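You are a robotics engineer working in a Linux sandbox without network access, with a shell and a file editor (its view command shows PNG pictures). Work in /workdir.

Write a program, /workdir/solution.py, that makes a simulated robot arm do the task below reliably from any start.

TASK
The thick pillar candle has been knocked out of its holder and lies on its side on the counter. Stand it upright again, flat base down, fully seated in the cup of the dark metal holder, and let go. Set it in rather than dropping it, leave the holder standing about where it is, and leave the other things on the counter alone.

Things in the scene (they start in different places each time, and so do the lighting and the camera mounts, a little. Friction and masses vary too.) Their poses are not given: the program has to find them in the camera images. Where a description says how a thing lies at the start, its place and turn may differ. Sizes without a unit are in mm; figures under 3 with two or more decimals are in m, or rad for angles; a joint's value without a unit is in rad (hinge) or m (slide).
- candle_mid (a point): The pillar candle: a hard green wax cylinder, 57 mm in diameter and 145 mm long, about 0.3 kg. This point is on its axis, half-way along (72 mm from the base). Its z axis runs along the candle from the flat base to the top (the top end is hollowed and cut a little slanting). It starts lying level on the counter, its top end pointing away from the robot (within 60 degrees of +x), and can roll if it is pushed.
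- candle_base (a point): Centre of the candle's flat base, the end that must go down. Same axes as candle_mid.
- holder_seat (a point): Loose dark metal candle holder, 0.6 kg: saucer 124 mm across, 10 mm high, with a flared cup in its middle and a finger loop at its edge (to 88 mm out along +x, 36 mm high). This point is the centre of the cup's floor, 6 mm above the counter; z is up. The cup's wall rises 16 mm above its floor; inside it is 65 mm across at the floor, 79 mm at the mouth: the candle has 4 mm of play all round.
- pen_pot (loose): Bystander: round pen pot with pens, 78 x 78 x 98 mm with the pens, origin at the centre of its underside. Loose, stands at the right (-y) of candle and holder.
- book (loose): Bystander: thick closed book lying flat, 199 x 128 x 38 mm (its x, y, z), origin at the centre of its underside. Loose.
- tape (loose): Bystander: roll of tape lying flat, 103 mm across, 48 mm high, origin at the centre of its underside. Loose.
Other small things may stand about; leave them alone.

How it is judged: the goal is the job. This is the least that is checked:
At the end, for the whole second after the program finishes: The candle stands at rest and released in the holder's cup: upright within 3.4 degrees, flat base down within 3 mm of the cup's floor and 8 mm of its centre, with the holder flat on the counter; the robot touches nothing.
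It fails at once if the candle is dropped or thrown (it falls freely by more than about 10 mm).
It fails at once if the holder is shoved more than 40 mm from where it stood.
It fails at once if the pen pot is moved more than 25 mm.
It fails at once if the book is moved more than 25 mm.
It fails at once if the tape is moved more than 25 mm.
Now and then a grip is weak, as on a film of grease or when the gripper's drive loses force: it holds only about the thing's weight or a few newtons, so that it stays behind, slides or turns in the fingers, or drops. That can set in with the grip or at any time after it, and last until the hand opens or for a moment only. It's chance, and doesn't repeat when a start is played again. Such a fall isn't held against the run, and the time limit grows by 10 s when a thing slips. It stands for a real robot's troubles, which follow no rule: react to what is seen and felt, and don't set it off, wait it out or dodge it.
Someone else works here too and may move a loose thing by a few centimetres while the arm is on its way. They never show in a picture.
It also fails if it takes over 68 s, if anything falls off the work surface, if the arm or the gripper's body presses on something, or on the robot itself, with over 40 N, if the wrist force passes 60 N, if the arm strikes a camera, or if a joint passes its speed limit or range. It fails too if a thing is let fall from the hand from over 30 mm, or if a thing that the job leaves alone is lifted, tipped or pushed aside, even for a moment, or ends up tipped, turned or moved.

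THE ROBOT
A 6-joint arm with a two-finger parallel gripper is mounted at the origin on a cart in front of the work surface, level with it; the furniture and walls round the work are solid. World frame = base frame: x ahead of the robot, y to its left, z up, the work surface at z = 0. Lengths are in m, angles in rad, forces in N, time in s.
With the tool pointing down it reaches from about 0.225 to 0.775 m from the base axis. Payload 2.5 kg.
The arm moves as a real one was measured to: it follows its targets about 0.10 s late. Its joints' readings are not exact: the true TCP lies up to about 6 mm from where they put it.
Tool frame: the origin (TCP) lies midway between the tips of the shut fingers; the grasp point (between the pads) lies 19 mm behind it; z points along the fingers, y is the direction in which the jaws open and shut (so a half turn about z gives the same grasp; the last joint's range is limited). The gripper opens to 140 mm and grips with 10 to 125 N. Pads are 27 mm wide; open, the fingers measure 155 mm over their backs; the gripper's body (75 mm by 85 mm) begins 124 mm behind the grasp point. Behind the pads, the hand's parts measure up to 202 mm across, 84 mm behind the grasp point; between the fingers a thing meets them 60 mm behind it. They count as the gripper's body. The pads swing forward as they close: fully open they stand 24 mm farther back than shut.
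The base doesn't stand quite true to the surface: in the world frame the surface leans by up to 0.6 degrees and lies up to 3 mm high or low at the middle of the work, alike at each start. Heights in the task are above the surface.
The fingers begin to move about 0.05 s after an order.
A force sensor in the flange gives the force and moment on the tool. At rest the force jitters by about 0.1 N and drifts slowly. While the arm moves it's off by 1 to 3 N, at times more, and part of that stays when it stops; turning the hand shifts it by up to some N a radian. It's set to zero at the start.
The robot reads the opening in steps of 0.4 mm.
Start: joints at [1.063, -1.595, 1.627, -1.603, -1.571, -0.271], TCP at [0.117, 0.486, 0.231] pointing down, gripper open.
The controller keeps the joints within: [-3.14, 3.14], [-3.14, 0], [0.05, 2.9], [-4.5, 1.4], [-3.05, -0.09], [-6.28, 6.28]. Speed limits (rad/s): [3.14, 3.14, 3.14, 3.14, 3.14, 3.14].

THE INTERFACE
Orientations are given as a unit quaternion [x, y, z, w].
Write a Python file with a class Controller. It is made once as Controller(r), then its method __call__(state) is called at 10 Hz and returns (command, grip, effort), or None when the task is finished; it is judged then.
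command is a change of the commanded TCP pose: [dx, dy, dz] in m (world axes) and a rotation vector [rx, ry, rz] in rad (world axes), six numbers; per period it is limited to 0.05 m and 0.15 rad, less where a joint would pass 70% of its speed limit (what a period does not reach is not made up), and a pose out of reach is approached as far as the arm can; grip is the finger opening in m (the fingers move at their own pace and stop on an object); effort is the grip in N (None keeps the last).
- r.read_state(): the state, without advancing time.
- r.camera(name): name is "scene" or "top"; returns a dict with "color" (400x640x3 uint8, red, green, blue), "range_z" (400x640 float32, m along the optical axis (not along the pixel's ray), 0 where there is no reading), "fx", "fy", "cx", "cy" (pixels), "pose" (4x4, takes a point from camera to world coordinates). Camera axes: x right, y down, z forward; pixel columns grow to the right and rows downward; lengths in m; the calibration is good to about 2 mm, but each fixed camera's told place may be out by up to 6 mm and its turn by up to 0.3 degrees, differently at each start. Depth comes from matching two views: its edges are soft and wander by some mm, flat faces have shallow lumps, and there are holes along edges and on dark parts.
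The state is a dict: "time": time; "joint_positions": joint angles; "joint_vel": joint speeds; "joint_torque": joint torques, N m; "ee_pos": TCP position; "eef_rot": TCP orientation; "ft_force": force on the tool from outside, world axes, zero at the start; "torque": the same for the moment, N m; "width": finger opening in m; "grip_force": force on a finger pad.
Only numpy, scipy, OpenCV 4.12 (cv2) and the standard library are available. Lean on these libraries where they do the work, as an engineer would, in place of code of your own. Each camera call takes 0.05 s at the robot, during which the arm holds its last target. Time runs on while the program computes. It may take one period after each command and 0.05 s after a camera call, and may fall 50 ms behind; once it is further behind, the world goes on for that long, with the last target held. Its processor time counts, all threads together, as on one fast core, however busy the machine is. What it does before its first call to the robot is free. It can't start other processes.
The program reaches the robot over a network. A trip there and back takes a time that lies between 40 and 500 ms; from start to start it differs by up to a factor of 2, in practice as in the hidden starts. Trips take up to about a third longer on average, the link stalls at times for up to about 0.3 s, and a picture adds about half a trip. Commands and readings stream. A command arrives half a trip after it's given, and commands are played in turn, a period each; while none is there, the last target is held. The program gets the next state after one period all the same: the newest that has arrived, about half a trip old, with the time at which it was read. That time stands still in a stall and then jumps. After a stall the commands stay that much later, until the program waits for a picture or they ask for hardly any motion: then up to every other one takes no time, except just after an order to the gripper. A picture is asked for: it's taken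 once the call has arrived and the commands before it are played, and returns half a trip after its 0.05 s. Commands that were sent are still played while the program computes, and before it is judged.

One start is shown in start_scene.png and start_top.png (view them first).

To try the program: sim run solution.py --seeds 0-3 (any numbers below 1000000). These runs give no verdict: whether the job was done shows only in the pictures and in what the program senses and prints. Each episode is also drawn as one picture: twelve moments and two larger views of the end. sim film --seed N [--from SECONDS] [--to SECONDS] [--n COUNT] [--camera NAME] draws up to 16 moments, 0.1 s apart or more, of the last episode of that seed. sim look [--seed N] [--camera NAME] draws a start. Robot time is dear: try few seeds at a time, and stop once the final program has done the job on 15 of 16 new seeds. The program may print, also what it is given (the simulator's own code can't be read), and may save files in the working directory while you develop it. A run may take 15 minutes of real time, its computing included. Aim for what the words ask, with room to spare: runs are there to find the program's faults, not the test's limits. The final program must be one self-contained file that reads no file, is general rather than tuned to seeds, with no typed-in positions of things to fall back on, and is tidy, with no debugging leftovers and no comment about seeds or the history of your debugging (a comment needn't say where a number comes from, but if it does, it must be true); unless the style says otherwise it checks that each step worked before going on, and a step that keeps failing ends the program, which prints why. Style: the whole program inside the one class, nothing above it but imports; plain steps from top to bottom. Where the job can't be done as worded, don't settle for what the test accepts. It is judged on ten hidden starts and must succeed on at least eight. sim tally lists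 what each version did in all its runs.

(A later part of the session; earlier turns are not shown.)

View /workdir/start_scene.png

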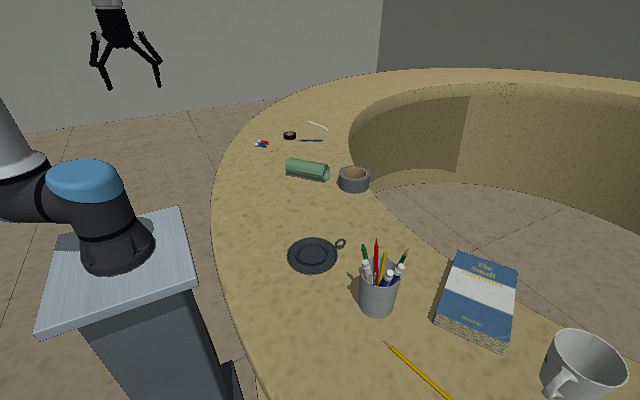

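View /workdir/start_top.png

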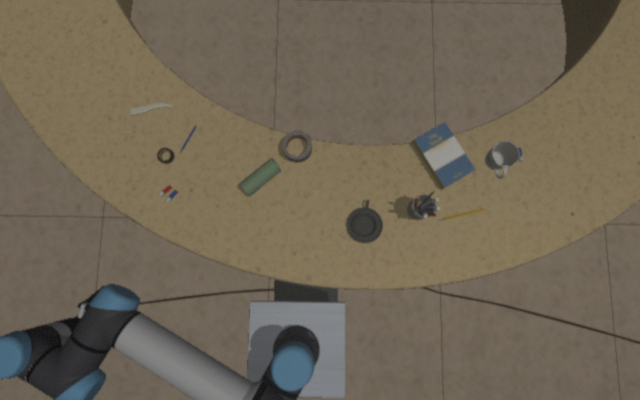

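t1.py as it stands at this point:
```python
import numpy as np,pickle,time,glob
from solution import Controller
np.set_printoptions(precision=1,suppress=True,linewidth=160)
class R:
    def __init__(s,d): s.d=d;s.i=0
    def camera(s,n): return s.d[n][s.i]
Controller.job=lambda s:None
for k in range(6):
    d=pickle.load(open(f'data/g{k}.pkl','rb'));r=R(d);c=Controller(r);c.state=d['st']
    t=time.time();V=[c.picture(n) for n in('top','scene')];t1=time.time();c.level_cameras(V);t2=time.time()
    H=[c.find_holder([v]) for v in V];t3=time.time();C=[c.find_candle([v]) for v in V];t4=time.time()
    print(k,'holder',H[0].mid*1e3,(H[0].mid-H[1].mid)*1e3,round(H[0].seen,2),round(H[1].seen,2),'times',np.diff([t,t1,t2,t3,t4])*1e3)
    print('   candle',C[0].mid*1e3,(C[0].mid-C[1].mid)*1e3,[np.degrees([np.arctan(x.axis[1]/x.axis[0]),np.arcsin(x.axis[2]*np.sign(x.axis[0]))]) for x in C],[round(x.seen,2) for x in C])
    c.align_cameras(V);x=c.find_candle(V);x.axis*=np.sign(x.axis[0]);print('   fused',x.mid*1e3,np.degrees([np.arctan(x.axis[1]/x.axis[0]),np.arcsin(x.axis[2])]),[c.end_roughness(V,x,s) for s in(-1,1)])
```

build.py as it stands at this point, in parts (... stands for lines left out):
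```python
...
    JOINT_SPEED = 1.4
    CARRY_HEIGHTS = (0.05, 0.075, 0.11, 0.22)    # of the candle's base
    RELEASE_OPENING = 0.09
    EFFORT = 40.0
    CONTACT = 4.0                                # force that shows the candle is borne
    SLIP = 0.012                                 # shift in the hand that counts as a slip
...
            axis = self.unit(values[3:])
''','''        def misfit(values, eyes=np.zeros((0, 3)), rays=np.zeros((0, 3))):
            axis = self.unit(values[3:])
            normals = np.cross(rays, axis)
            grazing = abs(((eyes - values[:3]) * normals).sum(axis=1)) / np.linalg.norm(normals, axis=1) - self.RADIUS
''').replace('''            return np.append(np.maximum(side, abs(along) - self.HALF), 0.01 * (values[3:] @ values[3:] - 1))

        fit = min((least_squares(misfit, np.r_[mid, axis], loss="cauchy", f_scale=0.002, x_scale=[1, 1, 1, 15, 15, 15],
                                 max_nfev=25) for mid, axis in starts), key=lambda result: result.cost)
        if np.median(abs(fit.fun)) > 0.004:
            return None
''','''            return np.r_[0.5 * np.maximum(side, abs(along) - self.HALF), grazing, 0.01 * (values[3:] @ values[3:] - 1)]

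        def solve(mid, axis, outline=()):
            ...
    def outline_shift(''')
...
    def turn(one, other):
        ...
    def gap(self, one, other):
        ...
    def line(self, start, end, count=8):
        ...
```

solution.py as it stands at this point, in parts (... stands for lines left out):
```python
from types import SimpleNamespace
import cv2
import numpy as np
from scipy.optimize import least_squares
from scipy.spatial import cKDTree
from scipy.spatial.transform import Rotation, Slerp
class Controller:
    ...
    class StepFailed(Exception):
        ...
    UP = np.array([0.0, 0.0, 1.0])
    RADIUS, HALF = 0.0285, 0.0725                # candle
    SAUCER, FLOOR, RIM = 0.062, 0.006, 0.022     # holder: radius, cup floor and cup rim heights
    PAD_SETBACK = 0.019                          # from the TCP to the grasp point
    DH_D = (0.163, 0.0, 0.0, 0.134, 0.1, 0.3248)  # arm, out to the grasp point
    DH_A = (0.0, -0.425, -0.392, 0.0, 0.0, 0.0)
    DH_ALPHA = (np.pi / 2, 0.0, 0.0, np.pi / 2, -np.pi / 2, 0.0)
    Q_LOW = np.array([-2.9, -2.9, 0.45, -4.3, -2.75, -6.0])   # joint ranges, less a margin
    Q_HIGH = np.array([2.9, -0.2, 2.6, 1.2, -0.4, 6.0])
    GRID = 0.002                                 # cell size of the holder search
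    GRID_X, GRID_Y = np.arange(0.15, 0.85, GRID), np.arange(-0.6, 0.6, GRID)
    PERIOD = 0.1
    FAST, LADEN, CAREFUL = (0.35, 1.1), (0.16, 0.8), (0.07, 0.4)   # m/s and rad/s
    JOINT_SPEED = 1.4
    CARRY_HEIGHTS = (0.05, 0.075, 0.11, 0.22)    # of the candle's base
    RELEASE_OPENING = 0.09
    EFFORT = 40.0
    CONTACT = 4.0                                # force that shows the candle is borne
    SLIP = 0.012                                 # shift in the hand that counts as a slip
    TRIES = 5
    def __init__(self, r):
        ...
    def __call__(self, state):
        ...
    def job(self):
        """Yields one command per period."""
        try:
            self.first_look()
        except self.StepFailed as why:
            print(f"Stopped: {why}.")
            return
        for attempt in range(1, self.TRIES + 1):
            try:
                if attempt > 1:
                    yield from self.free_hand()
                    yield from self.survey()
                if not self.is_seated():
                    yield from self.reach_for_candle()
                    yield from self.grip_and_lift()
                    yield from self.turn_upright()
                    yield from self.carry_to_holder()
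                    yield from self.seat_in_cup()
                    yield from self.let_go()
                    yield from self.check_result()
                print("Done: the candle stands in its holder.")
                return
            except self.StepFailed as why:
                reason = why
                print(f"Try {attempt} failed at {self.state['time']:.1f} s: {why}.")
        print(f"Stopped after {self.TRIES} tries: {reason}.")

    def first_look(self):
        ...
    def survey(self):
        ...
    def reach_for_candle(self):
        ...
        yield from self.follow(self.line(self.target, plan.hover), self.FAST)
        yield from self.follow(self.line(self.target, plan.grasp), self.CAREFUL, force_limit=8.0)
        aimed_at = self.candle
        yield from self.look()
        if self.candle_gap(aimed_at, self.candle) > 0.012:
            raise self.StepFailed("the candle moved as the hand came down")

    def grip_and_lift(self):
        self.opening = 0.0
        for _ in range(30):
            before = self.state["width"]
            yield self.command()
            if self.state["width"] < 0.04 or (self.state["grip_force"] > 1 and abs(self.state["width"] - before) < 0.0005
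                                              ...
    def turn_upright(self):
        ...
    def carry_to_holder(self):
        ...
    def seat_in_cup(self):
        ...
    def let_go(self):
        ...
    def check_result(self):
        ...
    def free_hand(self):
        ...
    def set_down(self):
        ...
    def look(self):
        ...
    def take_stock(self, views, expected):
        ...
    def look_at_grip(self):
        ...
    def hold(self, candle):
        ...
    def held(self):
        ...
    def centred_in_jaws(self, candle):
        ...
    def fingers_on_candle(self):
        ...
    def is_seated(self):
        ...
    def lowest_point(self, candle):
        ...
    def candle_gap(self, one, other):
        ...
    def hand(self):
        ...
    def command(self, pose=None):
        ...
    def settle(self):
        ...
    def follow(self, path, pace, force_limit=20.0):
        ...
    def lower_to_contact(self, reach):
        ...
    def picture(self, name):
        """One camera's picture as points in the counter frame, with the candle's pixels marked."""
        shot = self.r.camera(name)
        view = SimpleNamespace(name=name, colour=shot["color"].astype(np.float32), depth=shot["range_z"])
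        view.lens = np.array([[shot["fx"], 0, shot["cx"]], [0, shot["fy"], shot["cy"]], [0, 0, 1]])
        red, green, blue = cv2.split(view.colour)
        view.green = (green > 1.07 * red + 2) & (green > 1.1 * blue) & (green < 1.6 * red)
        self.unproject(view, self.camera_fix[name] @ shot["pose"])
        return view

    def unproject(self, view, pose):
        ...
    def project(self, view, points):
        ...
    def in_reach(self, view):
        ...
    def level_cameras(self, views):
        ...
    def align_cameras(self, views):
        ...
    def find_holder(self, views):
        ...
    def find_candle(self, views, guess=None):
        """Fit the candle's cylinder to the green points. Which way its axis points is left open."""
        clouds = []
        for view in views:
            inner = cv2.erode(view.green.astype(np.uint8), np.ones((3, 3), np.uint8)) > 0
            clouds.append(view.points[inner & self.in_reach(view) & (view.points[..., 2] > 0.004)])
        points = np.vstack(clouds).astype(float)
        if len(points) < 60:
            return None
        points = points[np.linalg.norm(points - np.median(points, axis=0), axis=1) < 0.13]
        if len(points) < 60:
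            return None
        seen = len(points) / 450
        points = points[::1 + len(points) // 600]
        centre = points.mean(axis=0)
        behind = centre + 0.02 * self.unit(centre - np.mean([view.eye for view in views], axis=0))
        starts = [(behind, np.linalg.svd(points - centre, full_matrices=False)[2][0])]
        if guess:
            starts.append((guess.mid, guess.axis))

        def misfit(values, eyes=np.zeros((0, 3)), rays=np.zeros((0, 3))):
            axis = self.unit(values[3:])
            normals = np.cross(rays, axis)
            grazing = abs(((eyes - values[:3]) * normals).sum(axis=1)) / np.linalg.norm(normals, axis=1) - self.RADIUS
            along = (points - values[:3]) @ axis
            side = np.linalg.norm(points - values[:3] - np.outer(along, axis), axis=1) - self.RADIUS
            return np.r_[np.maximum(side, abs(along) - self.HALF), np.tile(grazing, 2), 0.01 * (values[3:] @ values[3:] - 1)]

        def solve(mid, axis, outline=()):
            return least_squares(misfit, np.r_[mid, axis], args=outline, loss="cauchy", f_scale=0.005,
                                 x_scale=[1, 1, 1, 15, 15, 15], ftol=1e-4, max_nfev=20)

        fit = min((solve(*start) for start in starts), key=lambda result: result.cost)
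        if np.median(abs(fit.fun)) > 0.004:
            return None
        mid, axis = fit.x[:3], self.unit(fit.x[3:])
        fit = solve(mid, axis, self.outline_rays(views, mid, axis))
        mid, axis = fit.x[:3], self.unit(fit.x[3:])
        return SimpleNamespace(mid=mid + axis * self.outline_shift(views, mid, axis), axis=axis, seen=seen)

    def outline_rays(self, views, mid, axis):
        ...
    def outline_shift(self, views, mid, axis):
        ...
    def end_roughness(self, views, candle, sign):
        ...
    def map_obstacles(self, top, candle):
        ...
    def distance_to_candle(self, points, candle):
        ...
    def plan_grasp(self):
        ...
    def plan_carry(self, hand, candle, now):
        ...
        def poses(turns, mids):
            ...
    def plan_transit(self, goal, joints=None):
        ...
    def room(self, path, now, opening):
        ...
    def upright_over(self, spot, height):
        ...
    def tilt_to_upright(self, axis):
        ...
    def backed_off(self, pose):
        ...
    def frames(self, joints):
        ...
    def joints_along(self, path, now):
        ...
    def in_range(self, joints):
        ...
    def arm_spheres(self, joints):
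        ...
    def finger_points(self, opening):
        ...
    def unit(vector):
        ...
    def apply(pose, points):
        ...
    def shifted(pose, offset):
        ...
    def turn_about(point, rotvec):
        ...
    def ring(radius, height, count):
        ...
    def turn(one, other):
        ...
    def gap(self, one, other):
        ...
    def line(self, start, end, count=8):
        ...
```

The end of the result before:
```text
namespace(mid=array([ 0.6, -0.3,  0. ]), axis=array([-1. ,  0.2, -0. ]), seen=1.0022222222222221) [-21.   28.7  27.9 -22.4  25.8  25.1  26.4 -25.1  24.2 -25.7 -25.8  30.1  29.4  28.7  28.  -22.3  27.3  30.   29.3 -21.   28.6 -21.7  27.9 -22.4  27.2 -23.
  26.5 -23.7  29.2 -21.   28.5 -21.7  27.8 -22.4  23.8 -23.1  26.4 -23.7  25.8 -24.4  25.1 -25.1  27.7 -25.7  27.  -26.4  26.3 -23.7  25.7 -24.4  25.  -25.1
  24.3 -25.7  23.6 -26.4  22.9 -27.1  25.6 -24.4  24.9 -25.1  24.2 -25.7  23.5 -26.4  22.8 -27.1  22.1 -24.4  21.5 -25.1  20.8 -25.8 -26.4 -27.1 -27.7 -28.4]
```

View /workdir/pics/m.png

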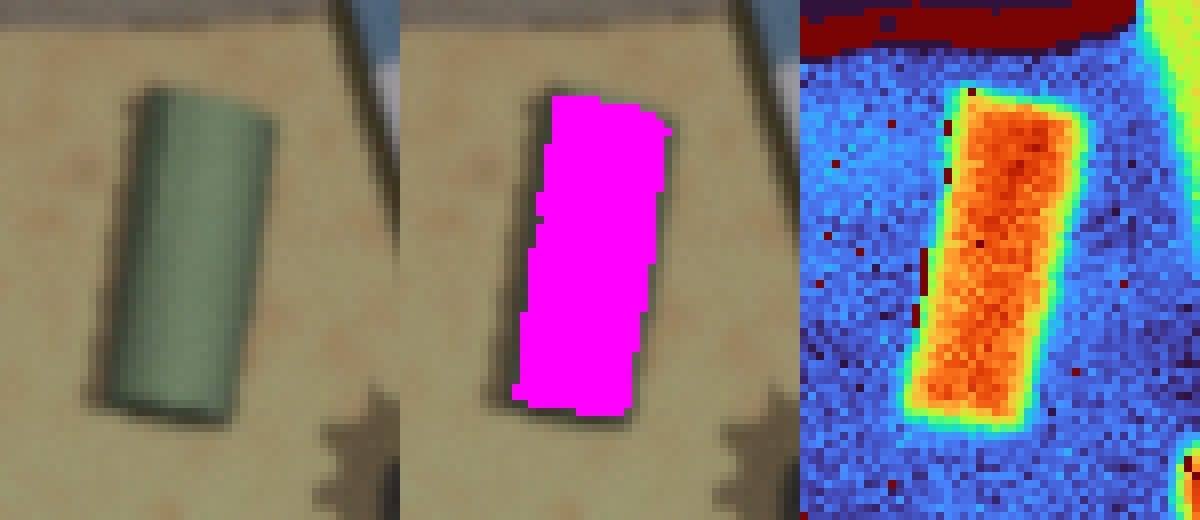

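```bash
cd /workdir; python3 - <<'E'
s=open('solution.py').read()
s=s.replace("""        view.green = (green > 1.07 * red + 2) & (green > 1.1 * blue) & (green < 1.6 * red)
""","""        core = (green > 1.07 * red + 2) & (green > 1.1 * blue) & (green < 1.6 * red)
        core = cv2.morphologyEx(core.astype(np.uint8), cv2.MORPH_OPEN, np.ones((3, 3), np.uint8))
        view.green = (cv2.dilate(core, np.ones((3, 3), np.uint8)) > 0) & (green > 1.025 * red + 1) & (green > 1.08 * blue)
""")
s=s.replace("""            return np.r_[np.maximum(side, abs(along) - self.HALF), np.tile(grazing, 2), 0.01""","""            return np.r_[0.25 * np.maximum(side, abs(along) - self.HALF), grazing, 0.01""")
s=s.replace('f_scale=0.005','f_scale=0.002').replace("np.median(abs(fit.fun)) > 0.004","np.median(abs(fit.fun)) > 0.001")
s=s.replace("""        fit = solve(mid, axis, self.outline_rays(views, mid, axis))
        mid, axis = fit.x[:3], self.unit(fit.x[3:])
""","""        for _ in range(2):
            fit = solve(mid, axis, self.outline_rays(views, mid, axis))
            mid, axis = fit.x[:3], self.unit(fit.x[3:])
""")
open('solution.py','w').write(s)
E
export OMP_NUM_THREADS=1; python3 t1.py
cat > dbg_tail.py <<'E'

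import pickle as _p, glob as _g, os as _o
_B=Controller
class Controller(_B):
    def __init__(s,r):
        np.set_printoptions(precision=1,suppress=True,linewidth=170)
        s.log=[];s.shots=[];s.phase=''
        class W:
            def read_state(_): return r.read_state()
            def camera(_,n):
                c=r.camera(n);s.shots.append((n,c,s.state,s.phase));return c
        _B.__init__(s,W())
        for n in 'reach_for_candle grip_and_lift turn_upright carry_to_holder seat_in_cup lower_to_contact let_go check_result free_hand set_down survey'.split():
            def w(*a,_f=getattr(s,n),_n=n,**k):
                s.phase=_n;print(f"{s.state['time']:.1f} > {_n}");return _f(*a,**k)
            setattr(s,n,w)
    def take_stock(s,views,e):
        _B.take_stock(s,views,e);c=s.candle
        m=f"    {s.state['time']:.1f} H{s.holder[:2]*1e3} C{c.mid*1e3} ax{c.axis*100} seen {c.seen:.1f} w{s.state['width']*1e3:.1f} gf{s.state['grip_force']:.0f}"
        if e.mid is not None: m+=f" d{(c.mid-e.mid)*1e3} gap {s.candle_gap(c,e)*1e3:.1f}"
        if s.phase=='grip_and_lift': m+=f" inhand {s.apply(np.linalg.inv(s.target),c.mid)*1e3}"
        print(m,[x and round(float(x),3) for x in (s.end_roughness(views,c,-1),s.end_roughness(views,c,1))])
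    def __call__(s,st):
        try: out=_B.__call__(s,st)
        except Exception:
            import traceback;traceback.print_exc();out=None
        s.log.append((st,s.phase,None if s.target is None else s.target.copy(),s.hand(),s.opening))
        if out is None or (st['time']>62 and not hasattr(s,'sv')):
            s.sv=1;k=len(_g.glob('/workdir/data/r*.pkl'));print('log',k,'t',st['time'])
            _p.dump((s.log,s.shots),open(f'/workdir/data/r{k}.pkl','wb'))
        return out
E
cat > go.sh <<'E'
cat solution.py dbg_tail.py > dbg.py; sim run dbg.py --seeds $1
E
sh go.sh 0
```

```text
0 holder [474.8 -62.9   0. ] [-2.2  3.5  0. ] 0.93 0.92 times [ 80.2  72.3 161.1 153.6]
   candle [525.6 131.2  27.2] [-2.9  1.8  0.1] [array([62.3, -0. ]), array([63.1, -1.2])] [1.13, 0.91]
   fused [527.4 130.5  27.2] [62.7 -0.3] [np.float32(0.01090535), None]
1 holder [508.3 172.9   0. ] [ 4.5 -4.9  0. ] 0.93 0.86 times [ 48.4  59.7 134.3 168.8]
   candle [ 527.  -163.6   26. ] [ 3.2 -6.1 -2.1] [array([20.7,  0.1]), array([22.7,  0.9])] [1.08, 1.93]
   fused [ 526.1 -160.3   27.9] [22.3  1.1] [np.float32(0.018972332), None]
2 holder [362.4 232.4   0. ] [-2.2  3.6  0. ] 0.93 0.88 times [ 37.9  64.5 115.4 152. ]
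   candle [537.9 -93.2  26.7] [-5.3  1.9  0.2] [array([43.9,  0.8]), array([45.5,  0.1])] [1.12, 1.54]
   fused [541.5 -93.6  26.8] [44.9  0.9] [np.float32(0.014508425), None]
3 holder [ 447.7 -127.2    0. ] [ 5.9 -1.9  0. ] 0.94 0.91 times [ 31.   68.2 121.2 132.5]
   candle [455.4 137.7  27.5] [ 3.6  0.1 -0.5] [array([-31.1,   1.4]), array([-32.5,   0.4])] [1.12, 1.42]
   fused [453.7 137.6  27.8] [-31.8   0.2] [None, None]
4 holder [421.6  96.8   0. ] [-0.5 -0.3  0. ] 0.92 0.88 times [ 43.5  66.6 113.  153.8]
   candle [ 581.6 -266.8   26.6] [-6.4 -2.1 -2.1] [array([-12.1,   1.8]), array([-7.5,  0.1])] [1.09, 1.35]
   fused [ 585.8 -265.4   28.4] [-9.5  1.9] [None, None]
5 holder [ 420.2 -235.2    0. ] [-0.4 -0.9  0. ] 0.93 0.95 times [ 29.6  72.8 152.3 173.1]
   candle [518.  108.7  28.3] [0.9 0.8 0.4] [array([-30.4,   0.7]), array([-28.4,  -0.1])] [1.2, 1.12]
   fused [517.6 108.8  27.9] [-29.6   0.7] [None, None]
seed 0: ran (42.73 s, 1.73 s of it while the program computed)
  peaks (forces smoothed over 0.04 s; joint_speed as a share of its limit): {'wrist_N': 17.65, 'joint_speed': 0.43}
  printed:
        0.0 H[475.9 -64.6] C[527.2 129.9  27.5] ax[45.3 89.1 -2.3] seen 2.0 w139.9 gf0 [0.01, None]
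    0.0 > reach_for_candle
        3.4 H[475.9 -64.6] C[527.7 131.2  26.7] ax[45.  89.3 -1.8] seen 2.1 w105.1 gf0 d[ 0.5  1.3 -0.8] gap 1.8 [0.01, None]
        6.1 H[475.9 -64.7] C[529.7 136.   27.1] ax[44.4 89.6 -2.5] seen 1.7 w105.1 gf0 d[1.9 4.8 0.4] gap 5.2 [0.009, None]
    6.1 > grip_and_lift
        8.1 H[475.9 -64.4] C[533.  132.   52.9] ax[48.3 87.5  2.1] seen 1.8 w55.2 gf40 d[ 3.4 -4.   0.8] gap 8.8 inhand [-1.1  4.4  1.7] [0.011, None]
    8.1 > turn_upright
    Try 1 failed at 11.1 s: the hand met something on its way.
    11.1 > free_hand
        11.8 H[475.9 -64.6] C[541.5 136.1 128. ] ax[52.  -3.5 85.4] seen 1.8 w55.2 gf40 d[8.6 4.1 1.7] gap 11.7 [None, None]
    11.8 > set_down
    14.3 > lower_to_contact
    15.2 > let_go
    16.7 > survey
        17.4 H[475.9 -64.6] C[509.  137.4  72.1] ax[  1.4  -0.6 100. ] seen 1.9 w90.0 gf0 d[-32.5   1.3 -55.9] gap 82.8 [None, 0.09]
    17.4 > reach_for_candle
        19.9 H[475.9 -64.6] C[509.2 138.   71.7] ax[  1.2  -1.6 100. ] seen 2.0 w105.1 gf0 d[ 0.2  0.6 -0.4] gap 1.4 [None, 0.092]
        22.4 H[475.9 -64.6] C[508.9 137.8  72. ] ax[  0.6  -1.7 100. ] seen 2.0 w94.9 gf0 d[-0.3 -0.2  0.3] gap 0.8 [None, 0.106]
        24.9 H[475.9 -64.7] C[509.1 138.4  71.6] ax[  0.8  -1.  100. ] seen 1.9 w94.9 gf0 d[ 0.2  0.5 -0.4] gap 1.2 [None, 0.036]
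        27.7 H[475.9 -64.6] C[509.1 137.9  71.7] ax[  1.4  -1.1 100. ] seen 1.9 w94.9 gf0 d[-0.1 -0.5  0.1] gap 0.7 [None, 0.081]
    27.7 > grip_and_lift
        29.7 H[475.9 -64.7] C[511.  135.2  96.4] ax[  1.2  -0.3 100. ] seen 2.1 w55.2 gf40 d[ 2.  -2.7 -0.3] gap 3.5 inhand [-2.2 -3.4  5.9] [None, 0.033]
    29.7 > turn_upright
        31.1 H[475.9 -64.7] C[511.2 136.1 122.1] ax[ -1.6  -1.6 100. ] seen 2.2 w55.2 gf40 d[ 0.2  0.9 -0.4] gap 2.5 [None, 0.036]
    31.1 > carry_to_holder
    33.0 > seat_in_cup
        33.7 H[476.  -65.4] C[474.6 -65.  121.1] ax[  1.1  -1.2 100. ] seen 2.3 w55.2 gf40 d[-1.3 -0.3 -1.4] gap 2.6 [None, 0.079]
        35.0 H[475.9 -65.4] C[476.  -65.8 102.3] ax[ -0.5   0.3 100. ] seen 2.3 w55.2 gf40 d[ 0.  -0.4 -0.2] gap 0.8 [None, 0.078]
    35.2 > lower_to_contact
        39.1 H[476.  -65.3] C[476.3 -65.5  77.6] ax[  0.4   0.8 100. ] seen 2.2 w55.2 gf40 d[ 0.4 -0.1  1.2] gap 1.5 [None, 0.127]
    39.1 > let_go
    40.6 > check_result
        41.2 H[476.2 -65.2] C[476.5 -66.2  76.9] ax[  0.1  -1.6 100. ] seen 2.5 w90.0 gf0 d[ 0.2 -0.8 -0.7] gap 2.6 [None, 0.032]
    Done: the candle stands in its holder.
    log 0 t 40.7833
seed 0 drawn, picture: /workdir/pics/film_7_0.png
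1 run
```

View /workdir/pics/film_7_0.png

```bash
cd /workdir; cat > pl.py <<'E'
import pickle,sys,numpy as np
np.set_printoptions(precision=1,suppress=True,linewidth=200,floatmode='fixed',sign=' ')
log,sh=pickle.load(open(f'data/r{sys.argv[1]}.pkl','rb'))
for st,ph,T,H,o in log:
    if float(sys.argv[2])<=st['time']<=float(sys.argv[3]):
        print(f"{st['time']:.2f} {ph[:9]:9}",T[:3,3]*1e3,(H-T)[:3,3]*1e3,'F',st['ft_force'],'T',st['torque']*10,f"{st['width']*1e3:.1f} {st['grip_force']:.0f}")
E
python3 pl.py 0 5 16; python3 pl.py 0 31 41
```

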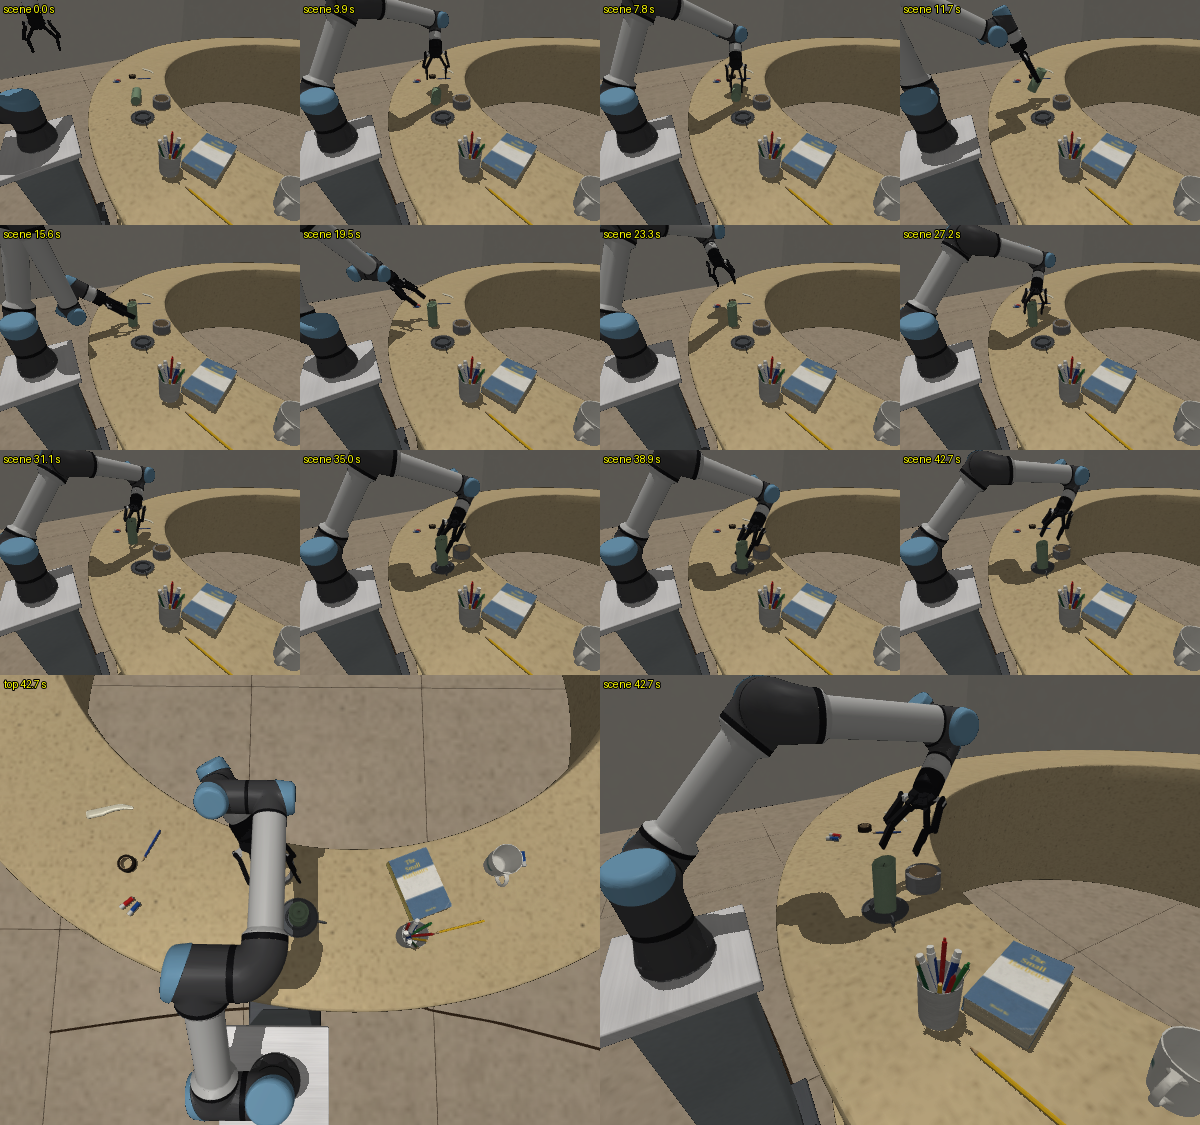

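```text
5.09 reach_for [ 531.9  139.5   35.3] [  4.7   9.3  16.2] F [ 0.7 -2.1 -5.2] T [10.1 -5.9  0.5] 105.1 0
5.19 reach_for [ 531.0  137.6   31.9] [  4.1   8.0  14.0] F [ 0.6 -3.1 -4.6] T [10.0 -5.9  0.6] 105.1 0
5.29 reach_for [ 530.3  136.3   29.7] [  3.1   6.2  10.8] F [ 1.2 -2.5 -5.0] T [10.2 -6.1  0.6] 105.1 0
5.39 reach_for [ 530.0  135.7   28.6] [ 2.1  4.2  7.4] F [ 0.8 -1.9 -5.0] T [10.2 -6.1  0.5] 105.1 0
5.49 reach_for [ 530.0  135.7   28.6] [ 1.1  2.2  3.9] F [ 1.0 -2.6 -4.6] T [10.3 -6.0  0.5] 105.1 0
5.59 grip_and_ [ 530.0  135.7   28.6] [ 0.0 -0.0  0.0] F [ 0.4 -2.1 -4.7] T [10.1 -6.0  0.6] 105.1 0
6.22 grip_and_ [ 530.0  135.7   28.6] [ 0.0  0.0  0.0] F [ 1.0 -2.3 -4.7] T [10.2 -6.1  0.5] 105.1 0
6.33 grip_and_ [ 530.0  135.7   28.6] [ 0.0  0.0  0.0] F [ 1.1 -2.5 -4.8] T [10.3 -6.3  0.5] 100.9 0
6.42 grip_and_ [ 530.0  135.7   28.6] [ 0.0  0.0  0.0] F [ 1.1 -2.2 -5.0] T [10.2 -6.2  0.6] 78.6 0
6.53 grip_and_ [ 530.0  135.7   28.6] [ 0.1 -0.1  0.2] F [-0.3 -3.5 -4.1] T [ 8.6 -4.0 -0.3] 55.2 40
6.62 grip_and_ [ 530.0  135.7   29.9] [ 0.1 -0.0 -1.1] F [ 1.1 -1.9 -2.6] T [ 7.4 -5.0  0.9] 55.2 40
6.72 grip_and_ [ 530.0  135.7   32.4] [ 0.1  0.0 -3.6] F [ 1.5 -2.0 -2.6] T [ 7.3 -5.1  0.8] 55.2 40
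6.83 grip_and_ [ 530.0  135.7   36.1] [ 0.1 -0.0 -7.2] F [ 1.6 -2.5 -6.4] T [12.1 -8.4  1.4] 55.2 40
6.92 grip_and_ [ 530.0  135.7   41.1] [ -0.2   0.1 -11.5] F [ 0.7 -2.0 -8.2] T [16.1 -8.9  0.5] 55.2 40
7.03 grip_and_ [ 530.0  135.7   46.1] [ -0.2   0.1 -14.2] F [ 1.0 -2.7 -8.9] T [16.0 -9.0  0.7] 55.2 40
7.12 grip_and_ [ 530.0  135.7   49.9] [ -0.2   0.1 -14.4] F [ 0.6 -2.2 -8.1] T [16.0 -8.9  0.5] 55.2 40
7.22 grip_and_ [ 530.0  135.7   52.4] [ -0.1   0.1 -12.2] F [ 1.0 -2.3 -8.7] T [15.9 -8.9  0.7] 55.2 40
7.33 grip_and_ [ 530.0  135.7   53.6] [-0.1  0.1 -8.6] F [ 1.3 -2.4 -8.4] T [15.4 -8.9  0.7] 55.2 40
7.42 grip_and_ [ 530.0  135.7   53.6] [-0.1  0.1 -4.7] F [ 0.6 -2.3 -8.5] T [15.6 -9.0  0.6] 55.2 40
7.53 grip_and_ [ 530.0  135.7   53.6] [-0.1  0.1 -2.0] F [ 1.2 -2.2 -8.3] T [15.4 -9.0  0.7] 55.2 40
7.62 turn_upri [ 530.1  135.7   55.1] [-0.2  0.1 -1.7] F [ 1.0 -2.1 -8.8] T [15.4 -9.0  0.7] 55.2 40
8.25 turn_upri [ 530.1  135.8   58.0] [-0.3  0.0 -4.6] F [ 1.2 -2.2 -8.5] T [15.9 -9.0  0.7] 55.2 40
8.35 turn_upri [ 530.3  135.9   62.4] [-0.4 -0.1 -8.9] F [ 0.8 -2.4 -8.7] T [16.4 -9.0  0.5] 55.2 40
8.45 turn_upri [ 530.4  136.0   68.2] [ -0.6  -0.1 -13.5] F [ 0.6 -1.9 -8.6] T [16.2 -9.0  0.5] 55.2 40
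8.55 turn_upri [ 530.7  136.1   75.4] [ -0.8  -0.1 -18.0] F [ 1.1 -2.1 -9.1] T [15.5 -9.2  0.5] 55.2 40
8.65 turn_upri [ 530.9  136.2   82.5] [ -0.9  -0.1 -20.9] F [ 1.4 -3.2 -9.2] T [14.5 -9.4  0.5] 55.2 40
8.75 turn_upri [ 531.1  136.3   89.5] [ -1.0  -0.2 -22.4] F [ 2.8 -1.7 -8.2] T [13.1 -9.8  0.6] 55.2 40
8.85 turn_upri [ 531.3  136.3   96.2] [ -0.9  -0.2 -22.2] F [ 1.9 -2.0 -8.1] T [10.8 -9.5  0.6] 55.2 40
8.95 turn_upri [ 531.5  136.4  102.9] [ -0.8  -0.2 -21.8] F [ 1.6 -3.3 -7.5] T [ 9.3 -9.1  0.5] 55.2 40
9.05 turn_upri [ 531.7  136.4  107.7] [ -0.8  -0.2 -19.5] F [ 2.8 -3.4 -6.5] T [ 7.3 -9.1  0.5] 55.2 40
9.14 turn_upri [ 531.9  136.5  110.4] [ -0.8  -0.2 -16.0] F [ 4.5 -2.8 -5.8] T [ 6.1 -8.7  0.4] 55.2 40
9.25 turn_upri [ 532.1  136.5  113.1] [ -0.7  -0.2 -11.6] F [ 4.6 -3.2 -5.3] T [ 4.3 -7.7  0.4] 55.2 40
9.35 turn_upri [ 532.3  136.5  115.4] [-0.7 -0.1 -8.9] F [ 5.5 -3.5 -5.3] T [ 3.1 -7.0  0.1] 55.2 40
9.45 turn_upri [ 532.5  136.5  117.7] [-0.7 -0.1 -8.0] F [ 5.3 -3.6 -4.5] T [ 2.0 -5.9  0.1] 55.2 40
9.55 turn_upri [ 532.7  136.5  119.8] [-0.7 -0.1 -7.4] F [ 5.7 -4.2 -4.8] T [ 0.7 -4.8 -0.0] 55.2 40
9.64 turn_upri [ 532.9  136.5  121.7] [-0.8 -0.1 -7.1] F [ 6.6 -5.3 -3.9] T [-0.0 -3.4 -0.2] 55.2 40
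9.75 turn_upri [ 533.1  136.5  123.5] [-0.7 -0.0 -6.8] F [ 6.0 -5.4 -3.8] T [-0.8 -2.6 -0.4] 55.2 40
9.85 turn_upri [ 533.3  136.5  124.9] [-0.7 -0.0 -6.1] F [ 6.4 -5.4 -2.8] T [-1.3 -1.2 -0.6] 55.2 40
9.95 turn_upri [ 533.5  136.5  126.2] [-0.7 -0.0 -5.5] F [ 6.2 -5.6 -3.2] T [-1.6  0.3 -0.9] 55.2 40
10.05 turn_upri [ 533.6  136.4  127.3] [-0.7  0.0 -4.8] F [ 6.5 -5.6 -2.5] T [-2.0  1.8 -0.9] 55.2 40
10.15 turn_upri [ 533.8  136.4  128.2] [-0.7  0.0 -4.1] F [ 6.8 -6.2 -2.4] T [-2.0  3.2 -1.3] 55.2 40
10.25 turn_upri [ 534.0  136.3  129.0] [-0.7  0.0 -3.7] F [ 5.8 -7.2 -1.3] T [-1.8  4.7 -1.4] 55.2 40
10.35 turn_upri [ 534.1  136.3  129.3] [-0.7  0.1 -2.8] F [ 6.5 -8.7 -1.4] T [-1.3  6.2 -1.7] 55.2 40
10.45 turn_upri [ 534.3  136.3  129.7] [-0.7  0.1 -2.3] F [ 6.3 -7.7 -1.1] T [-0.8  7.4 -1.6] 55.2 40
10.55 turn_upri [ 534.2  136.3  129.5] [-0.5  0.0 -1.3] F [ 6.6 -9.1  0.3] T [-0.3  8.7 -2.0] 55.2 40
10.65 turn_upri [ 534.1  136.3  129.1] [-0.2 -0.1 -0.5] F [ 6.6 -9.8  0.8] T [ 0.7 10.0 -2.3] 55.2 40
10.75 turn_upri [ 534.0  136.3  128.7] [-0.1  0.1  0.0] F [ 4.6 -9.0  0.3] T [ 3.1 12.3 -1.8] 55.2 40
10.85 turn_upri [ 533.8  136.3  128.3] [-0.3  0.4  0.2] F [ 5.3 -9.2  0.3] T [ 2.6 11.6 -1.9] 55.2 40
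10.95 turn_upri [ 533.8  136.3  128.2] [-0.1  0.2  0.4] F [ 6.6 -9.7  0.3] T [ 1.5 10.5 -2.1] 55.2 40
11.05 free_hand [ 533.8  136.3  128.2] [-0.1  0.1  0.1] F [ 6.9 -9.2  0.5] T [ 0.9  9.9 -2.1] 55.2 40
11.15 free_hand [ 533.8  136.3  128.2] [-0.1 -0.0 -0.2] F [ 6.3 -9.2 -0.1] T [ 0.1  8.8 -2.0] 55.2 40
11.25 free_hand [ 533.8  136.3  128.2] [-0.1 -0.1 -0.2] F [ 6.7 -9.1  0.2] T [-0.3  8.4 -2.0] 55.2 40
11.34 set_down  [ 532.8  136.3  127.9] [ 0.7 -0.1 -0.2] F [ 6.3 -8.7 -0.3] T [-0.2  8.7 -2.0] 55.2 40
11.99 set_down  [ 530.9  136.5  127.5] [ 2.6 -0.2  0.2] F [ 6.5 -8.6 -0.0] T [ 0.1  8.6 -1.9] 55.2 40
12.09 set_down  [ 527.9  136.7  126.8] [ 5.4 -0.3  0.9] F [ 7.2 -8.7  0.2] T [-0.1  8.1 -1.9] 55.2 40
12.19 set_down  [ 524.1  136.9  126.0] [ 8.6 -0.6  1.6] F [ 7.3 -9.0  0.2] T [-0.0  8.1 -2.0] 55.2 40
12.29 set_down  [ 519.5  137.2  124.9] [11.5 -0.8  2.3] F [ 7.2 -8.5  0.7] T [ 0.0  8.6 -1.8] 55.2 40
12.38 set_down  [ 515.2  137.5  124.0] [13.4 -0.9  2.6] F [ 6.8 -8.6  1.0] T [ 0.0  9.8 -2.1] 55.2 40
12.49 set_down  [ 511.1  137.8  123.0] [13.6 -0.9  2.5] F [ 6.8 -7.9  1.8] T [ 0.5 11.1 -2.2] 55.2 40
12.59 set_down  [ 507.3  138.0  122.2] [13.2 -0.8  2.2] F [ 5.9 -8.1  1.9] T [ 0.8 13.6 -2.3] 55.2 40
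12.69 set_down  [ 503.7  138.3  121.4] [12.3 -0.7  1.9] F [ 5.5 -8.9  2.3] T [ 1.1 15.3 -2.5] 55.2 40
12.79 set_down  [ 501.0  138.5  120.8] [10.9 -0.6  1.6] F [ 5.2 -8.3  2.6] T [ 1.2 16.8 -2.6] 55.2 40
12.89 set_down  [ 499.1  138.6  120.3] [ 9.0 -0.5  1.1] F [ 4.9 -9.0  3.0] T [ 1.5 18.1 -2.8] 55.2 40
12.99 set_down  [ 497.8  138.7  120.0] [ 6.6 -0.3  0.6] F [ 4.6 -9.2  3.3] T [ 1.9 19.8 -2.9] 55.2 40
13.09 set_down  [ 497.2  138.7  119.9] [ 4.3 -0.2  0.1] F [ 4.7 -8.3  3.4] T [ 2.0 20.3 -3.0] 55.2 40
13.19 set_down  [ 497.2  138.7  118.6] [ 2.1 -0.1  1.0] F [ 4.5 -8.4  3.9] T [ 2.0 20.6 -3.0] 55.2 40
13.29 set_down  [ 497.2  138.7  116.0] [ 0.7 -0.0  3.3] F [ 4.2 -8.9  3.5] T [ 2.1 21.1 -3.0] 55.2 40
13.39 set_down  [ 497.2  138.7  112.1] [-0.1  0.0  6.9] F [ 4.3 -8.6  4.2] T [ 2.1 20.8 -3.1] 55.2 40
13.49 set_down  [ 497.2  138.7  107.0] [-0.2  0.0 11.0] F [ 3.6 -8.3  4.5] T [ 2.2 20.5 -2.9] 55.2 40
13.59 set_down  [ 497.2  138.7  100.5] [-0.2  0.0 15.2] F [ 4.4 -8.7  4.4] T [ 2.1 20.4 -2.9] 55.2 40
13.69 set_down  [ 497.2  138.7   94.0] [-0.2  0.0 18.0] F [ 4.3 -8.2  4.9] T [ 2.2 20.2 -2.8] 55.2 40
13.79 set_down  [ 497.2  138.7   87.6] [-0.2  0.0 19.5] F [ 3.6 -9.1  5.1] T [ 2.1 20.3 -2.9] 55.2 40
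13.89 set_down  [ 497.2  138.7   82.4] [-0.2 -0.0 18.5] F [ 3.9 -8.4  4.4] T [ 2.2 20.7 -2.7] 55.2 40
13.99 set_down  [ 497.2  138.7   78.5] [-0.2  0.0 15.9] F [ 3.6 -8.4  5.4] T [ 2.3 20.7 -2.9] 55.2 40
14.09 set_down  [ 497.2  138.7   75.9] [-0.2  0.0 12.2] F [ 3.5 -8.5  4.7] T [ 2.3 21.0 -2.9] 55.2 40
14.19 set_down  [ 497.2  138.7   74.6] [-0.2  0.0  8.1] F [ 4.0 -8.8  4.3] T [ 2.1 21.1 -3.2] 55.2 40
14.29 lower_to_ [ 497.2  138.7   74.6] [-0.2 -0.0  4.0] F [ 4.1 -8.3  4.3] T [ 2.3 21.1 -3.0] 55.2 40
14.39 lower_to_ [ 497.2  138.7   74.6] [-0.2 -0.0  1.3] F [ 4.1 -8.8  4.3] T [ 2.3 21.1 -2.9] 55.2 40
14.49 lower_to_ [ 497.2  138.7   73.7] [-0.2  0.0  0.7] F [ 4.2 -8.6  4.4] T [ 2.1 20.7 -3.0] 55.2 40
14.58 lower_to_ [ 497.2  138.7   72.8] [-0.2  0.0  1.3] F [ 4.1 -8.6  4.3] T [ 2.1 20.8 -2.8] 55.2 40
14.69 lower_to_ [ 497.2  138.7   71.9] [-0.2  0.0  2.1] F [ 4.0 -8.7  4.6] T [ 2.2 20.5 -2.9] 55.2 40
14.79 lower_to_ [ 497.2  138.7   71.0] [-0.2  0.0  2.4] F [ 4.0 -8.8  4.6] T [ 2.1 20.8 -2.8] 55.2 40
14.89 lower_to_ [ 497.2  138.7   70.1] [-0.2  0.0  2.4] F [ 4.0 -8.9  4.7] T [ 2.2 20.7 -2.9] 55.2 40
14.99 lower_to_ [ 497.2  138.7   69.2] [-0.2 -0.0  2.4] F [ 4.2 -8.5  6.5] T [ 1.4 15.5 -2.7] 55.2 40
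15.09 lower_to_ [ 497.2  138.7   71.6] [ 0.1 -0.1 -0.2] F [ 1.7 -8.7 12.6] T [-1.3  5.1 -4.3] 55.2 41
15.19 let_go    [ 497.2  138.7   71.6] [ 0.4 -0.0 -0.3] F [ 0.6 -8.8 18.1] T [-3.2 -6.6 -5.0] 55.2 41
15.29 let_go    [ 497.2  138.7   71.6] [ 0.6 -0.1 -0.4] F [ 0.3 -8.6 18.8] T [-3.2 -8.5 -4.7] 55.2 41
15.39 let_go    [ 497.2  138.7   71.6] [ 0.1  0.0 -0.2] F [ 3.5 -8.9  7.5] T [ 1.1 12.6 -2.9] 59.3 0
15.49 let_go    [ 497.2  138.7   71.6] [ 0.0  0.0  0.0] F [ 3.6 -8.7  7.3] T [ 0.9 12.5 -2.9] 83.9 0
15.59 let_go    [ 495.1  139.0   73.4] [ 2.1 -0.3 -1.8] F [ 3.7 -8.8  7.4] T [ 1.2 12.5 -2.8] 90.0 0
15.69 let_go    [ 491.0  139.5   77.0] [ 6.2 -0.8 -5.4] F [ 3.8 -8.8  7.2] T [ 1.0 12.6 -2.9] 90.0 0
15.78 let_go    [ 484.8  140.3   82.4] [ 12.1  -1.5 -10.8] F [ 4.5 -8.6  6.9] T [ 1.1 12.6 -2.9] 90.0 0
15.89 let_go    [ 476.6  141.4   89.7] [ 18.4  -2.4 -16.4] F [ 4.7 -8.5  6.6] T [ 1.1 12.6 -2.8] 90.0 0
15.99 let_go    [ 466.4  142.7   98.8] [ 24.9  -3.3 -22.1] F [ 4.2 -8.7  6.9] T [ 1.1 12.7 -2.8] 90.0 0
31.32 carry_to_ [ 510.4  135.5  128.1] [-0.2  4.6 -0.6] F [ -4.5 -13.1   4.0] T [ 15.7 -12.2   0.0] 55.2 40
31.42 carry_to_ [ 510.6  126.5  128.1] [-0.4 13.5 -0.5] F [ -4.5 -13.5   4.0] T [ 15.4 -12.0  -0.1] 55.2 40
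31.52 carry_to_ [ 510.6  114.6  128.1] [-0.3 25.0 -0.1] F [ -4.9 -12.1   4.2] T [ 16.6 -12.2  -0.8] 55.2 40
31.62 carry_to_ [ 510.3   99.6  128.1] [ 0.1 36.2 -0.3] F [ -5.0 -11.8   4.2] T [ 16.9 -12.6  -0.9] 55.2 40
31.72 carry_to_ [ 509.5   84.7  128.1] [ 1.1 42.9 -0.4] F [ -5.2 -11.2   4.0] T [ 16.4 -12.6  -0.7] 55.2 40
31.82 carry_to_ [ 508.2   69.8  128.1] [ 2.4 46.3 -0.3] F [ -3.8 -11.3   4.4] T [ 16.0 -13.0  -0.5] 55.2 40
31.92 carry_to_ [ 506.5   54.9  128.1] [ 3.8 46.9 -0.3] F [ -5.3 -12.1   3.6] T [ 15.1 -13.7   0.1] 55.2 40
32.02 carry_to_ [ 504.3   40.1  128.1] [ 5.3 46.7 -0.2] F [ -5.0 -12.0   4.9] T [ 14.7 -14.2   0.4] 55.2 40
32.12 carry_to_ [ 501.7   25.4  128.1] [ 6.7 46.5 -0.2] F [ -5.2 -12.1   4.3] T [ 14.2 -14.5   0.5] 55.2 40
32.22 carry_to_ [ 498.6   10.8  128.1] [ 8.2 46.3 -0.2] F [ -4.9 -12.2   4.1] T [ 13.7 -15.0   0.6] 55.2 40
32.31 carry_to_ [495.1  -3.8 128.1] [ 9.7 47.3 -0.2] F [ -4.1 -12.7   3.0] T [ 13.4 -15.4   0.5] 55.2 40
32.42 carry_to_ [491.2 -18.2 128.1] [10.9 45.7 -0.2] F [ -5.7 -12.2   4.9] T [ 12.9 -15.8   0.8] 55.2 40
32.52 carry_to_ [486.8 -32.5 128.1] [12.3 45.4 -0.2] F [ -5.5 -11.8   4.3] T [ 12.1 -16.3   0.6] 55.2 40
32.62 carry_to_ [482.9 -43.8 128.1] [12.7 42.1 -0.2] F [ -5.5 -12.0   4.8] T [ 11.7 -16.5   0.7] 55.2 40
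32.72 carry_to_ [479.8 -52.3 128.1] [11.9 36.1 -0.2] F [ -4.9 -11.5   5.0] T [ 11.4 -16.9   0.9] 55.2 40
32.82 carry_to_ [477.7 -57.9 128.1] [ 9.8 27.7 -0.2] F [ -5.7 -12.5   4.9] T [ 10.3 -17.3   1.5] 55.2 40
32.92 carry_to_ [476.7 -60.7 128.1] [ 7.0 18.8 -0.2] F [ -5.7 -12.2   4.1] T [  9.8 -17.5   1.5] 55.2 40
33.02 seat_in_c [476.7 -60.7 128.1] [ 3.8  9.9 -0.2] F [ -6.3 -12.2   3.9] T [  9.6 -17.6   1.6] 55.2 40
33.12 seat_in_c [476.7 -60.7 128.1] [ 1.6  3.9 -0.2] F [ -5.6 -11.4   4.4] T [  9.0 -17.7   1.7] 55.2 40
33.22 seat_in_c [476.7 -60.7 126.9] [-0.1  0.1  1.0] F [ -5.5 -11.7   4.4] T [  9.1 -18.0   1.7] 55.2 40
33.84 seat_in_c [476.9 -60.7 124.4] [-0.2  0.2  3.5] F [ -5.7 -11.3   4.1] T [  9.8 -18.0   1.0] 55.2 40
33.94 seat_in_c [477.2 -60.8 120.6] [-0.5  0.2  7.1] F [ -5.8 -11.2   4.3] T [  9.6 -17.8   1.1] 55.2 40
34.04 seat_in_c [477.4 -60.9 116.9] [-0.6  0.3  9.6] F [ -5.6 -11.6   4.9] T [  9.4 -17.7   1.0] 55.2 40
34.14 seat_in_c [477.7 -60.9 113.2] [-0.7  0.3 10.9] F [ -5.9 -11.8   4.9] T [  9.4 -17.7   0.9] 55.2 40
34.24 seat_in_c [477.9 -61.0 110.7] [-0.7  0.3 10.1] F [ -6.1 -11.8   4.7] T [  9.7 -17.8   1.1] 55.2 40
34.34 seat_in_c [477.9 -61.0 109.4] [-0.5  0.2  7.7] F [ -5.7 -11.6   4.5] T [  9.7 -17.8   1.1] 55.2 40
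34.44 seat_in_c [477.9 -61.0 109.4] [-0.3  0.2  4.2] F [ -6.4 -11.8   4.4] T [  9.9 -18.0   0.8] 55.2 40
34.53 seat_in_c [478.0 -60.6 109.3] [-0.0 -0.3 -0.1] F [ -6.6 -11.4   4.6] T [  9.8 -18.1   0.9] 55.2 40
35.17 lower_to_ [478.0 -60.6 109.3] [-0.0 -0.3 -0.1] F [ -6.3 -11.3   4.8] T [  9.8 -17.8   1.0] 55.2 40
35.27 lower_to_ [478.0 -60.6 109.3] [-0.0 -0.2 -0.1] F [ -6.3 -11.6   5.2] T [  9.5 -17.6   0.9] 55.2 40
35.37 lower_to_ [478.0 -60.6 108.4] [ 0.0 -0.0  0.7] F [ -5.9 -11.5   5.0] T [  9.7 -17.9   1.0] 55.2 40
35.47 lower_to_ [478.0 -60.6 107.5] [ 0.0  0.1  1.6] F [ -6.4 -12.0   4.8] T [  9.7 -17.8   1.1] 55.2 40
35.57 lower_to_ [478.0 -60.6 106.6] [ 0.1  0.1  2.4] F [ -6.2 -11.9   5.0] T [  9.4 -17.6   1.0] 55.2 40
35.67 lower_to_ [478.0 -60.6 105.7] [ 0.0  0.1  2.6] F [ -6.1 -11.7   4.9] T [  9.6 -17.8   1.0] 55.2 40
35.77 lower_to_ [478.0 -60.6 104.8] [ 0.0  0.1  2.6] F [ -6.2 -11.9   4.7] T [  9.6 -17.9   1.1] 55.2 40
35.87 lower_to_ [478.0 -60.6 103.9] [ 0.0  0.1  2.6] F [ -6.5 -11.5   4.8] T [  9.7 -17.8   0.9] 55.2 40
35.97 lower_to_ [478.0 -60.6 103.0] [ 0.0  0.1  2.6] F [ -6.2 -11.8   5.0] T [  9.6 -17.9   1.0] 55.2 40
36.07 lower_to_ [478.0 -60.6 102.1] [ 0.0  0.1  2.6] F [ -5.8 -11.4   5.0] T [  9.5 -17.8   1.0] 55.2 40
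36.17 lower_to_ [478.0 -60.6 101.2] [ 0.0  0.1  2.6] F [ -5.9 -11.6   5.0] T [  9.7 -17.8   1.0] 55.2 40
36.27 lower_to_ [478.0 -60.6 100.3] [ 0.0  0.1  2.6] F [ -6.3 -11.6   4.8] T [  9.7 -17.9   1.1] 55.2 40
36.37 lower_to_ [478.0 -60.6  99.4] [ 0.0  0.1  2.6] F [ -6.3 -11.7   4.6] T [  9.6 -17.8   1.0] 55.2 40
36.47 lower_to_ [478.0 -60.6  98.5] [ 0.0  0.1  2.6] F [ -6.2 -11.5   4.6] T [  9.8 -17.8   0.9] 55.2 40
36.57 lower_to_ [478.0 -60.6  97.6] [ 0.0  0.1  2.6] F [ -6.2 -11.4   4.8] T [  9.7 -17.8   1.0] 55.2 40
36.67 lower_to_ [478.0 -60.6  96.7] [-0.0  0.1  2.6] F [ -6.4 -11.5   4.5] T [  9.6 -17.8   0.8] 55.2 40
36.77 lower_to_ [478.0 -60.6  95.8] [ 0.0  0.1  2.6] F [ -6.4 -11.7   4.7] T [  9.7 -17.9   0.9] 55.2 40
36.87 lower_to_ [478.0 -60.6  94.9] [ 0.0  0.1  2.6] F [ -6.3 -11.7   4.8] T [  9.6 -17.7   1.0] 55.2 40
36.97 lower_to_ [478.0 -60.6  94.0] [ 0.0  0.1  2.6] F [ -6.1 -11.5   4.7] T [  9.6 -17.7   1.1] 55.2 40
37.07 lower_to_ [478.0 -60.6  93.1] [ 0.0  0.1  2.6] F [ -5.9 -11.7   4.6] T [  9.9 -17.9   1.0] 55.2 40
37.17 lower_to_ [478.0 -60.6  92.2] [ 0.0  0.1  2.6] F [ -6.2 -11.7   4.8] T [  9.6 -17.8   1.1] 55.2 40
37.27 lower_to_ [478.0 -60.6  91.3] [ 0.0  0.1  2.6] F [ -6.0 -12.0   5.0] T [  9.5 -17.8   1.0] 55.2 40
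37.37 lower_to_ [478.0 -60.6  90.4] [ 0.0  0.1  2.6] F [ -6.0 -11.7   5.1] T [  9.6 -17.7   1.0] 55.2 40
37.47 lower_to_ [478.0 -60.6  89.5] [ 0.0  0.1  2.6] F [ -6.0 -11.6   4.7] T [  9.6 -17.8   1.0] 55.2 40
37.57 lower_to_ [478.0 -60.6  88.6] [ 0.0  0.1  2.6] F [ -6.0 -12.0   4.4] T [  9.6 -17.9   0.9] 55.2 40
37.67 lower_to_ [478.0 -60.6  87.7] [ 0.0  0.1  2.6] F [ -6.2 -11.9   4.9] T [  9.6 -17.8   1.0] 55.2 40
37.77 lower_to_ [478.0 -60.6  86.8] [ 0.0  0.1  2.6] F [ -6.5 -12.1   4.8] T [  9.6 -17.8   1.0] 55.2 40
37.86 lower_to_ [478.0 -60.6  85.9] [ 0.0  0.1  2.7] F [ -6.5 -11.8   4.9] T [  9.7 -17.9   1.1] 55.2 40
37.97 lower_to_ [478.0 -60.6  85.0] [ 0.0  0.1  2.6] F [ -6.3 -11.6   4.5] T [  9.7 -17.8   1.0] 55.2 40
38.07 lower_to_ [478.0 -60.6  84.1] [ 0.0  0.1  2.6] F [ -6.4 -11.3   4.7] T [  9.9 -17.9   0.8] 55.2 40
38.17 lower_to_ [478.0 -60.6  83.2] [ 0.0  0.1  2.6] F [ -6.2 -11.8   4.8] T [  9.7 -17.7   1.0] 55.2 40
38.27 lower_to_ [478.0 -60.6  82.3] [ 0.0  0.1  2.6] F [ -5.8 -11.8   4.4] T [  9.7 -17.8   1.1] 55.2 40
38.37 lower_to_ [478.0 -60.6  81.4] [ 0.0  0.1  2.6] F [ -5.7 -11.9   5.0] T [  9.7 -17.8   1.1] 55.2 40
38.47 lower_to_ [478.0 -60.6  83.5] [-0.1 -0.0 -0.2] F [ -7.0 -11.6  12.6] T [-1.0  1.4 -0.9] 55.2 41
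38.57 lower_to_ [478.0 -60.6  83.5] [-0.2 -0.2 -0.4] F [ -7.8 -10.6  22.1] T [-12.7  24.0  -3.7] 55.2 41
38.67 let_go    [478.0 -60.6  83.5] [-0.0  0.0 -0.0] F [ -8.0 -10.3  23.0] T [-13.8  26.8  -4.4] 55.2 41
39.29 let_go    [478.0 -60.6  83.5] [-0.0  0.0 -0.0] F [ -6.3 -11.7   7.0] T [  5.8 -11.7   0.9] 55.2 40
39.39 let_go    [478.0 -60.6  83.5] [-0.0  0.0 -0.1] F [ -6.2 -11.7   7.5] T [  4.8 -10.8   1.2] 59.3 0
39.49 let_go    [478.0 -60.6  83.5] [-0.0 -0.0 -0.0] F [ -5.8 -11.6   7.7] T [  5.2 -10.8   0.9] 83.9 0
39.59 let_go    [480.0 -59.2  85.6] [-2.1 -1.3 -2.0] F [ -5.9 -11.7   7.5] T [  5.0 -10.6   0.9] 90.0 0
39.69 let_go    [484.2 -56.5  89.6] [-6.2 -4.0 -6.1] F [ -5.9 -11.7   7.4] T [  5.0 -10.8   1.1] 90.0 0
39.78 let_go    [490.4 -52.5  95.7] [-12.4  -7.9 -12.0] F [ -6.5 -12.0   7.1] T [  5.2 -10.8   1.0] 90.0 0
39.89 let_go    [498.8 -47.1 103.8] [-18.8 -12.1 -18.2] F [ -6.6 -12.2   7.1] T [  5.2 -10.9   0.8] 90.0 0
39.99 let_go    [509.2 -40.4 113.9] [-25.3 -16.4 -24.5] F [ -6.3 -11.6   6.4] T [  5.2 -11.0   1.0] 90.0 0
40.09 let_go    [519.6 -33.6 124.0] [-29.7 -19.3 -28.8] F [ -7.3 -12.1   6.5] T [  5.2 -10.9   0.9] 90.0 0
40.19 let_go    [527.9 -28.3 132.1] [-30.0 -19.5 -29.2] F [ -6.4 -12.2   6.9] T [  5.2 -10.9   0.9] 90.0 0
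40.29 let_go    [534.2 -24.2 138.1] [-26.2 -17.1 -25.6] F [ -6.7 -11.1   6.6] T [  5.1 -10.9   0.8] 90.0 0
40.39 let_go    [538.3 -21.5 142.2] [-20.2 -13.3 -19.8] F [ -7.3 -11.5   7.3] T [  5.2 -10.7   0.9] 90.0 0
40.49 let_go    [540.4 -20.2 144.2] [-13.7  -9.0 -13.5] F [ -5.4 -11.9   7.3] T [  5.2 -10.8   0.8] 90.0 0
40.59 check_res [540.4 -20.2 144.2] [-7.3 -4.8 -7.2] F [ -6.0 -11.7   7.2] T [  5.2 -10.7   0.9] 90.0 0
40.69 check_res [540.4 -20.2 144.2] [-2.9 -1.9 -2.9] F [ -6.0 -12.1   7.6] T [  5.2 -10.8   0.8] 90.0 0
40.78 check_res [540.4 -20.2 144.2] [-0.0  0.0  0.0] F [ -6.2 -11.7   7.0] T [  5.2 -10.8   0.9] 90.0 0
```

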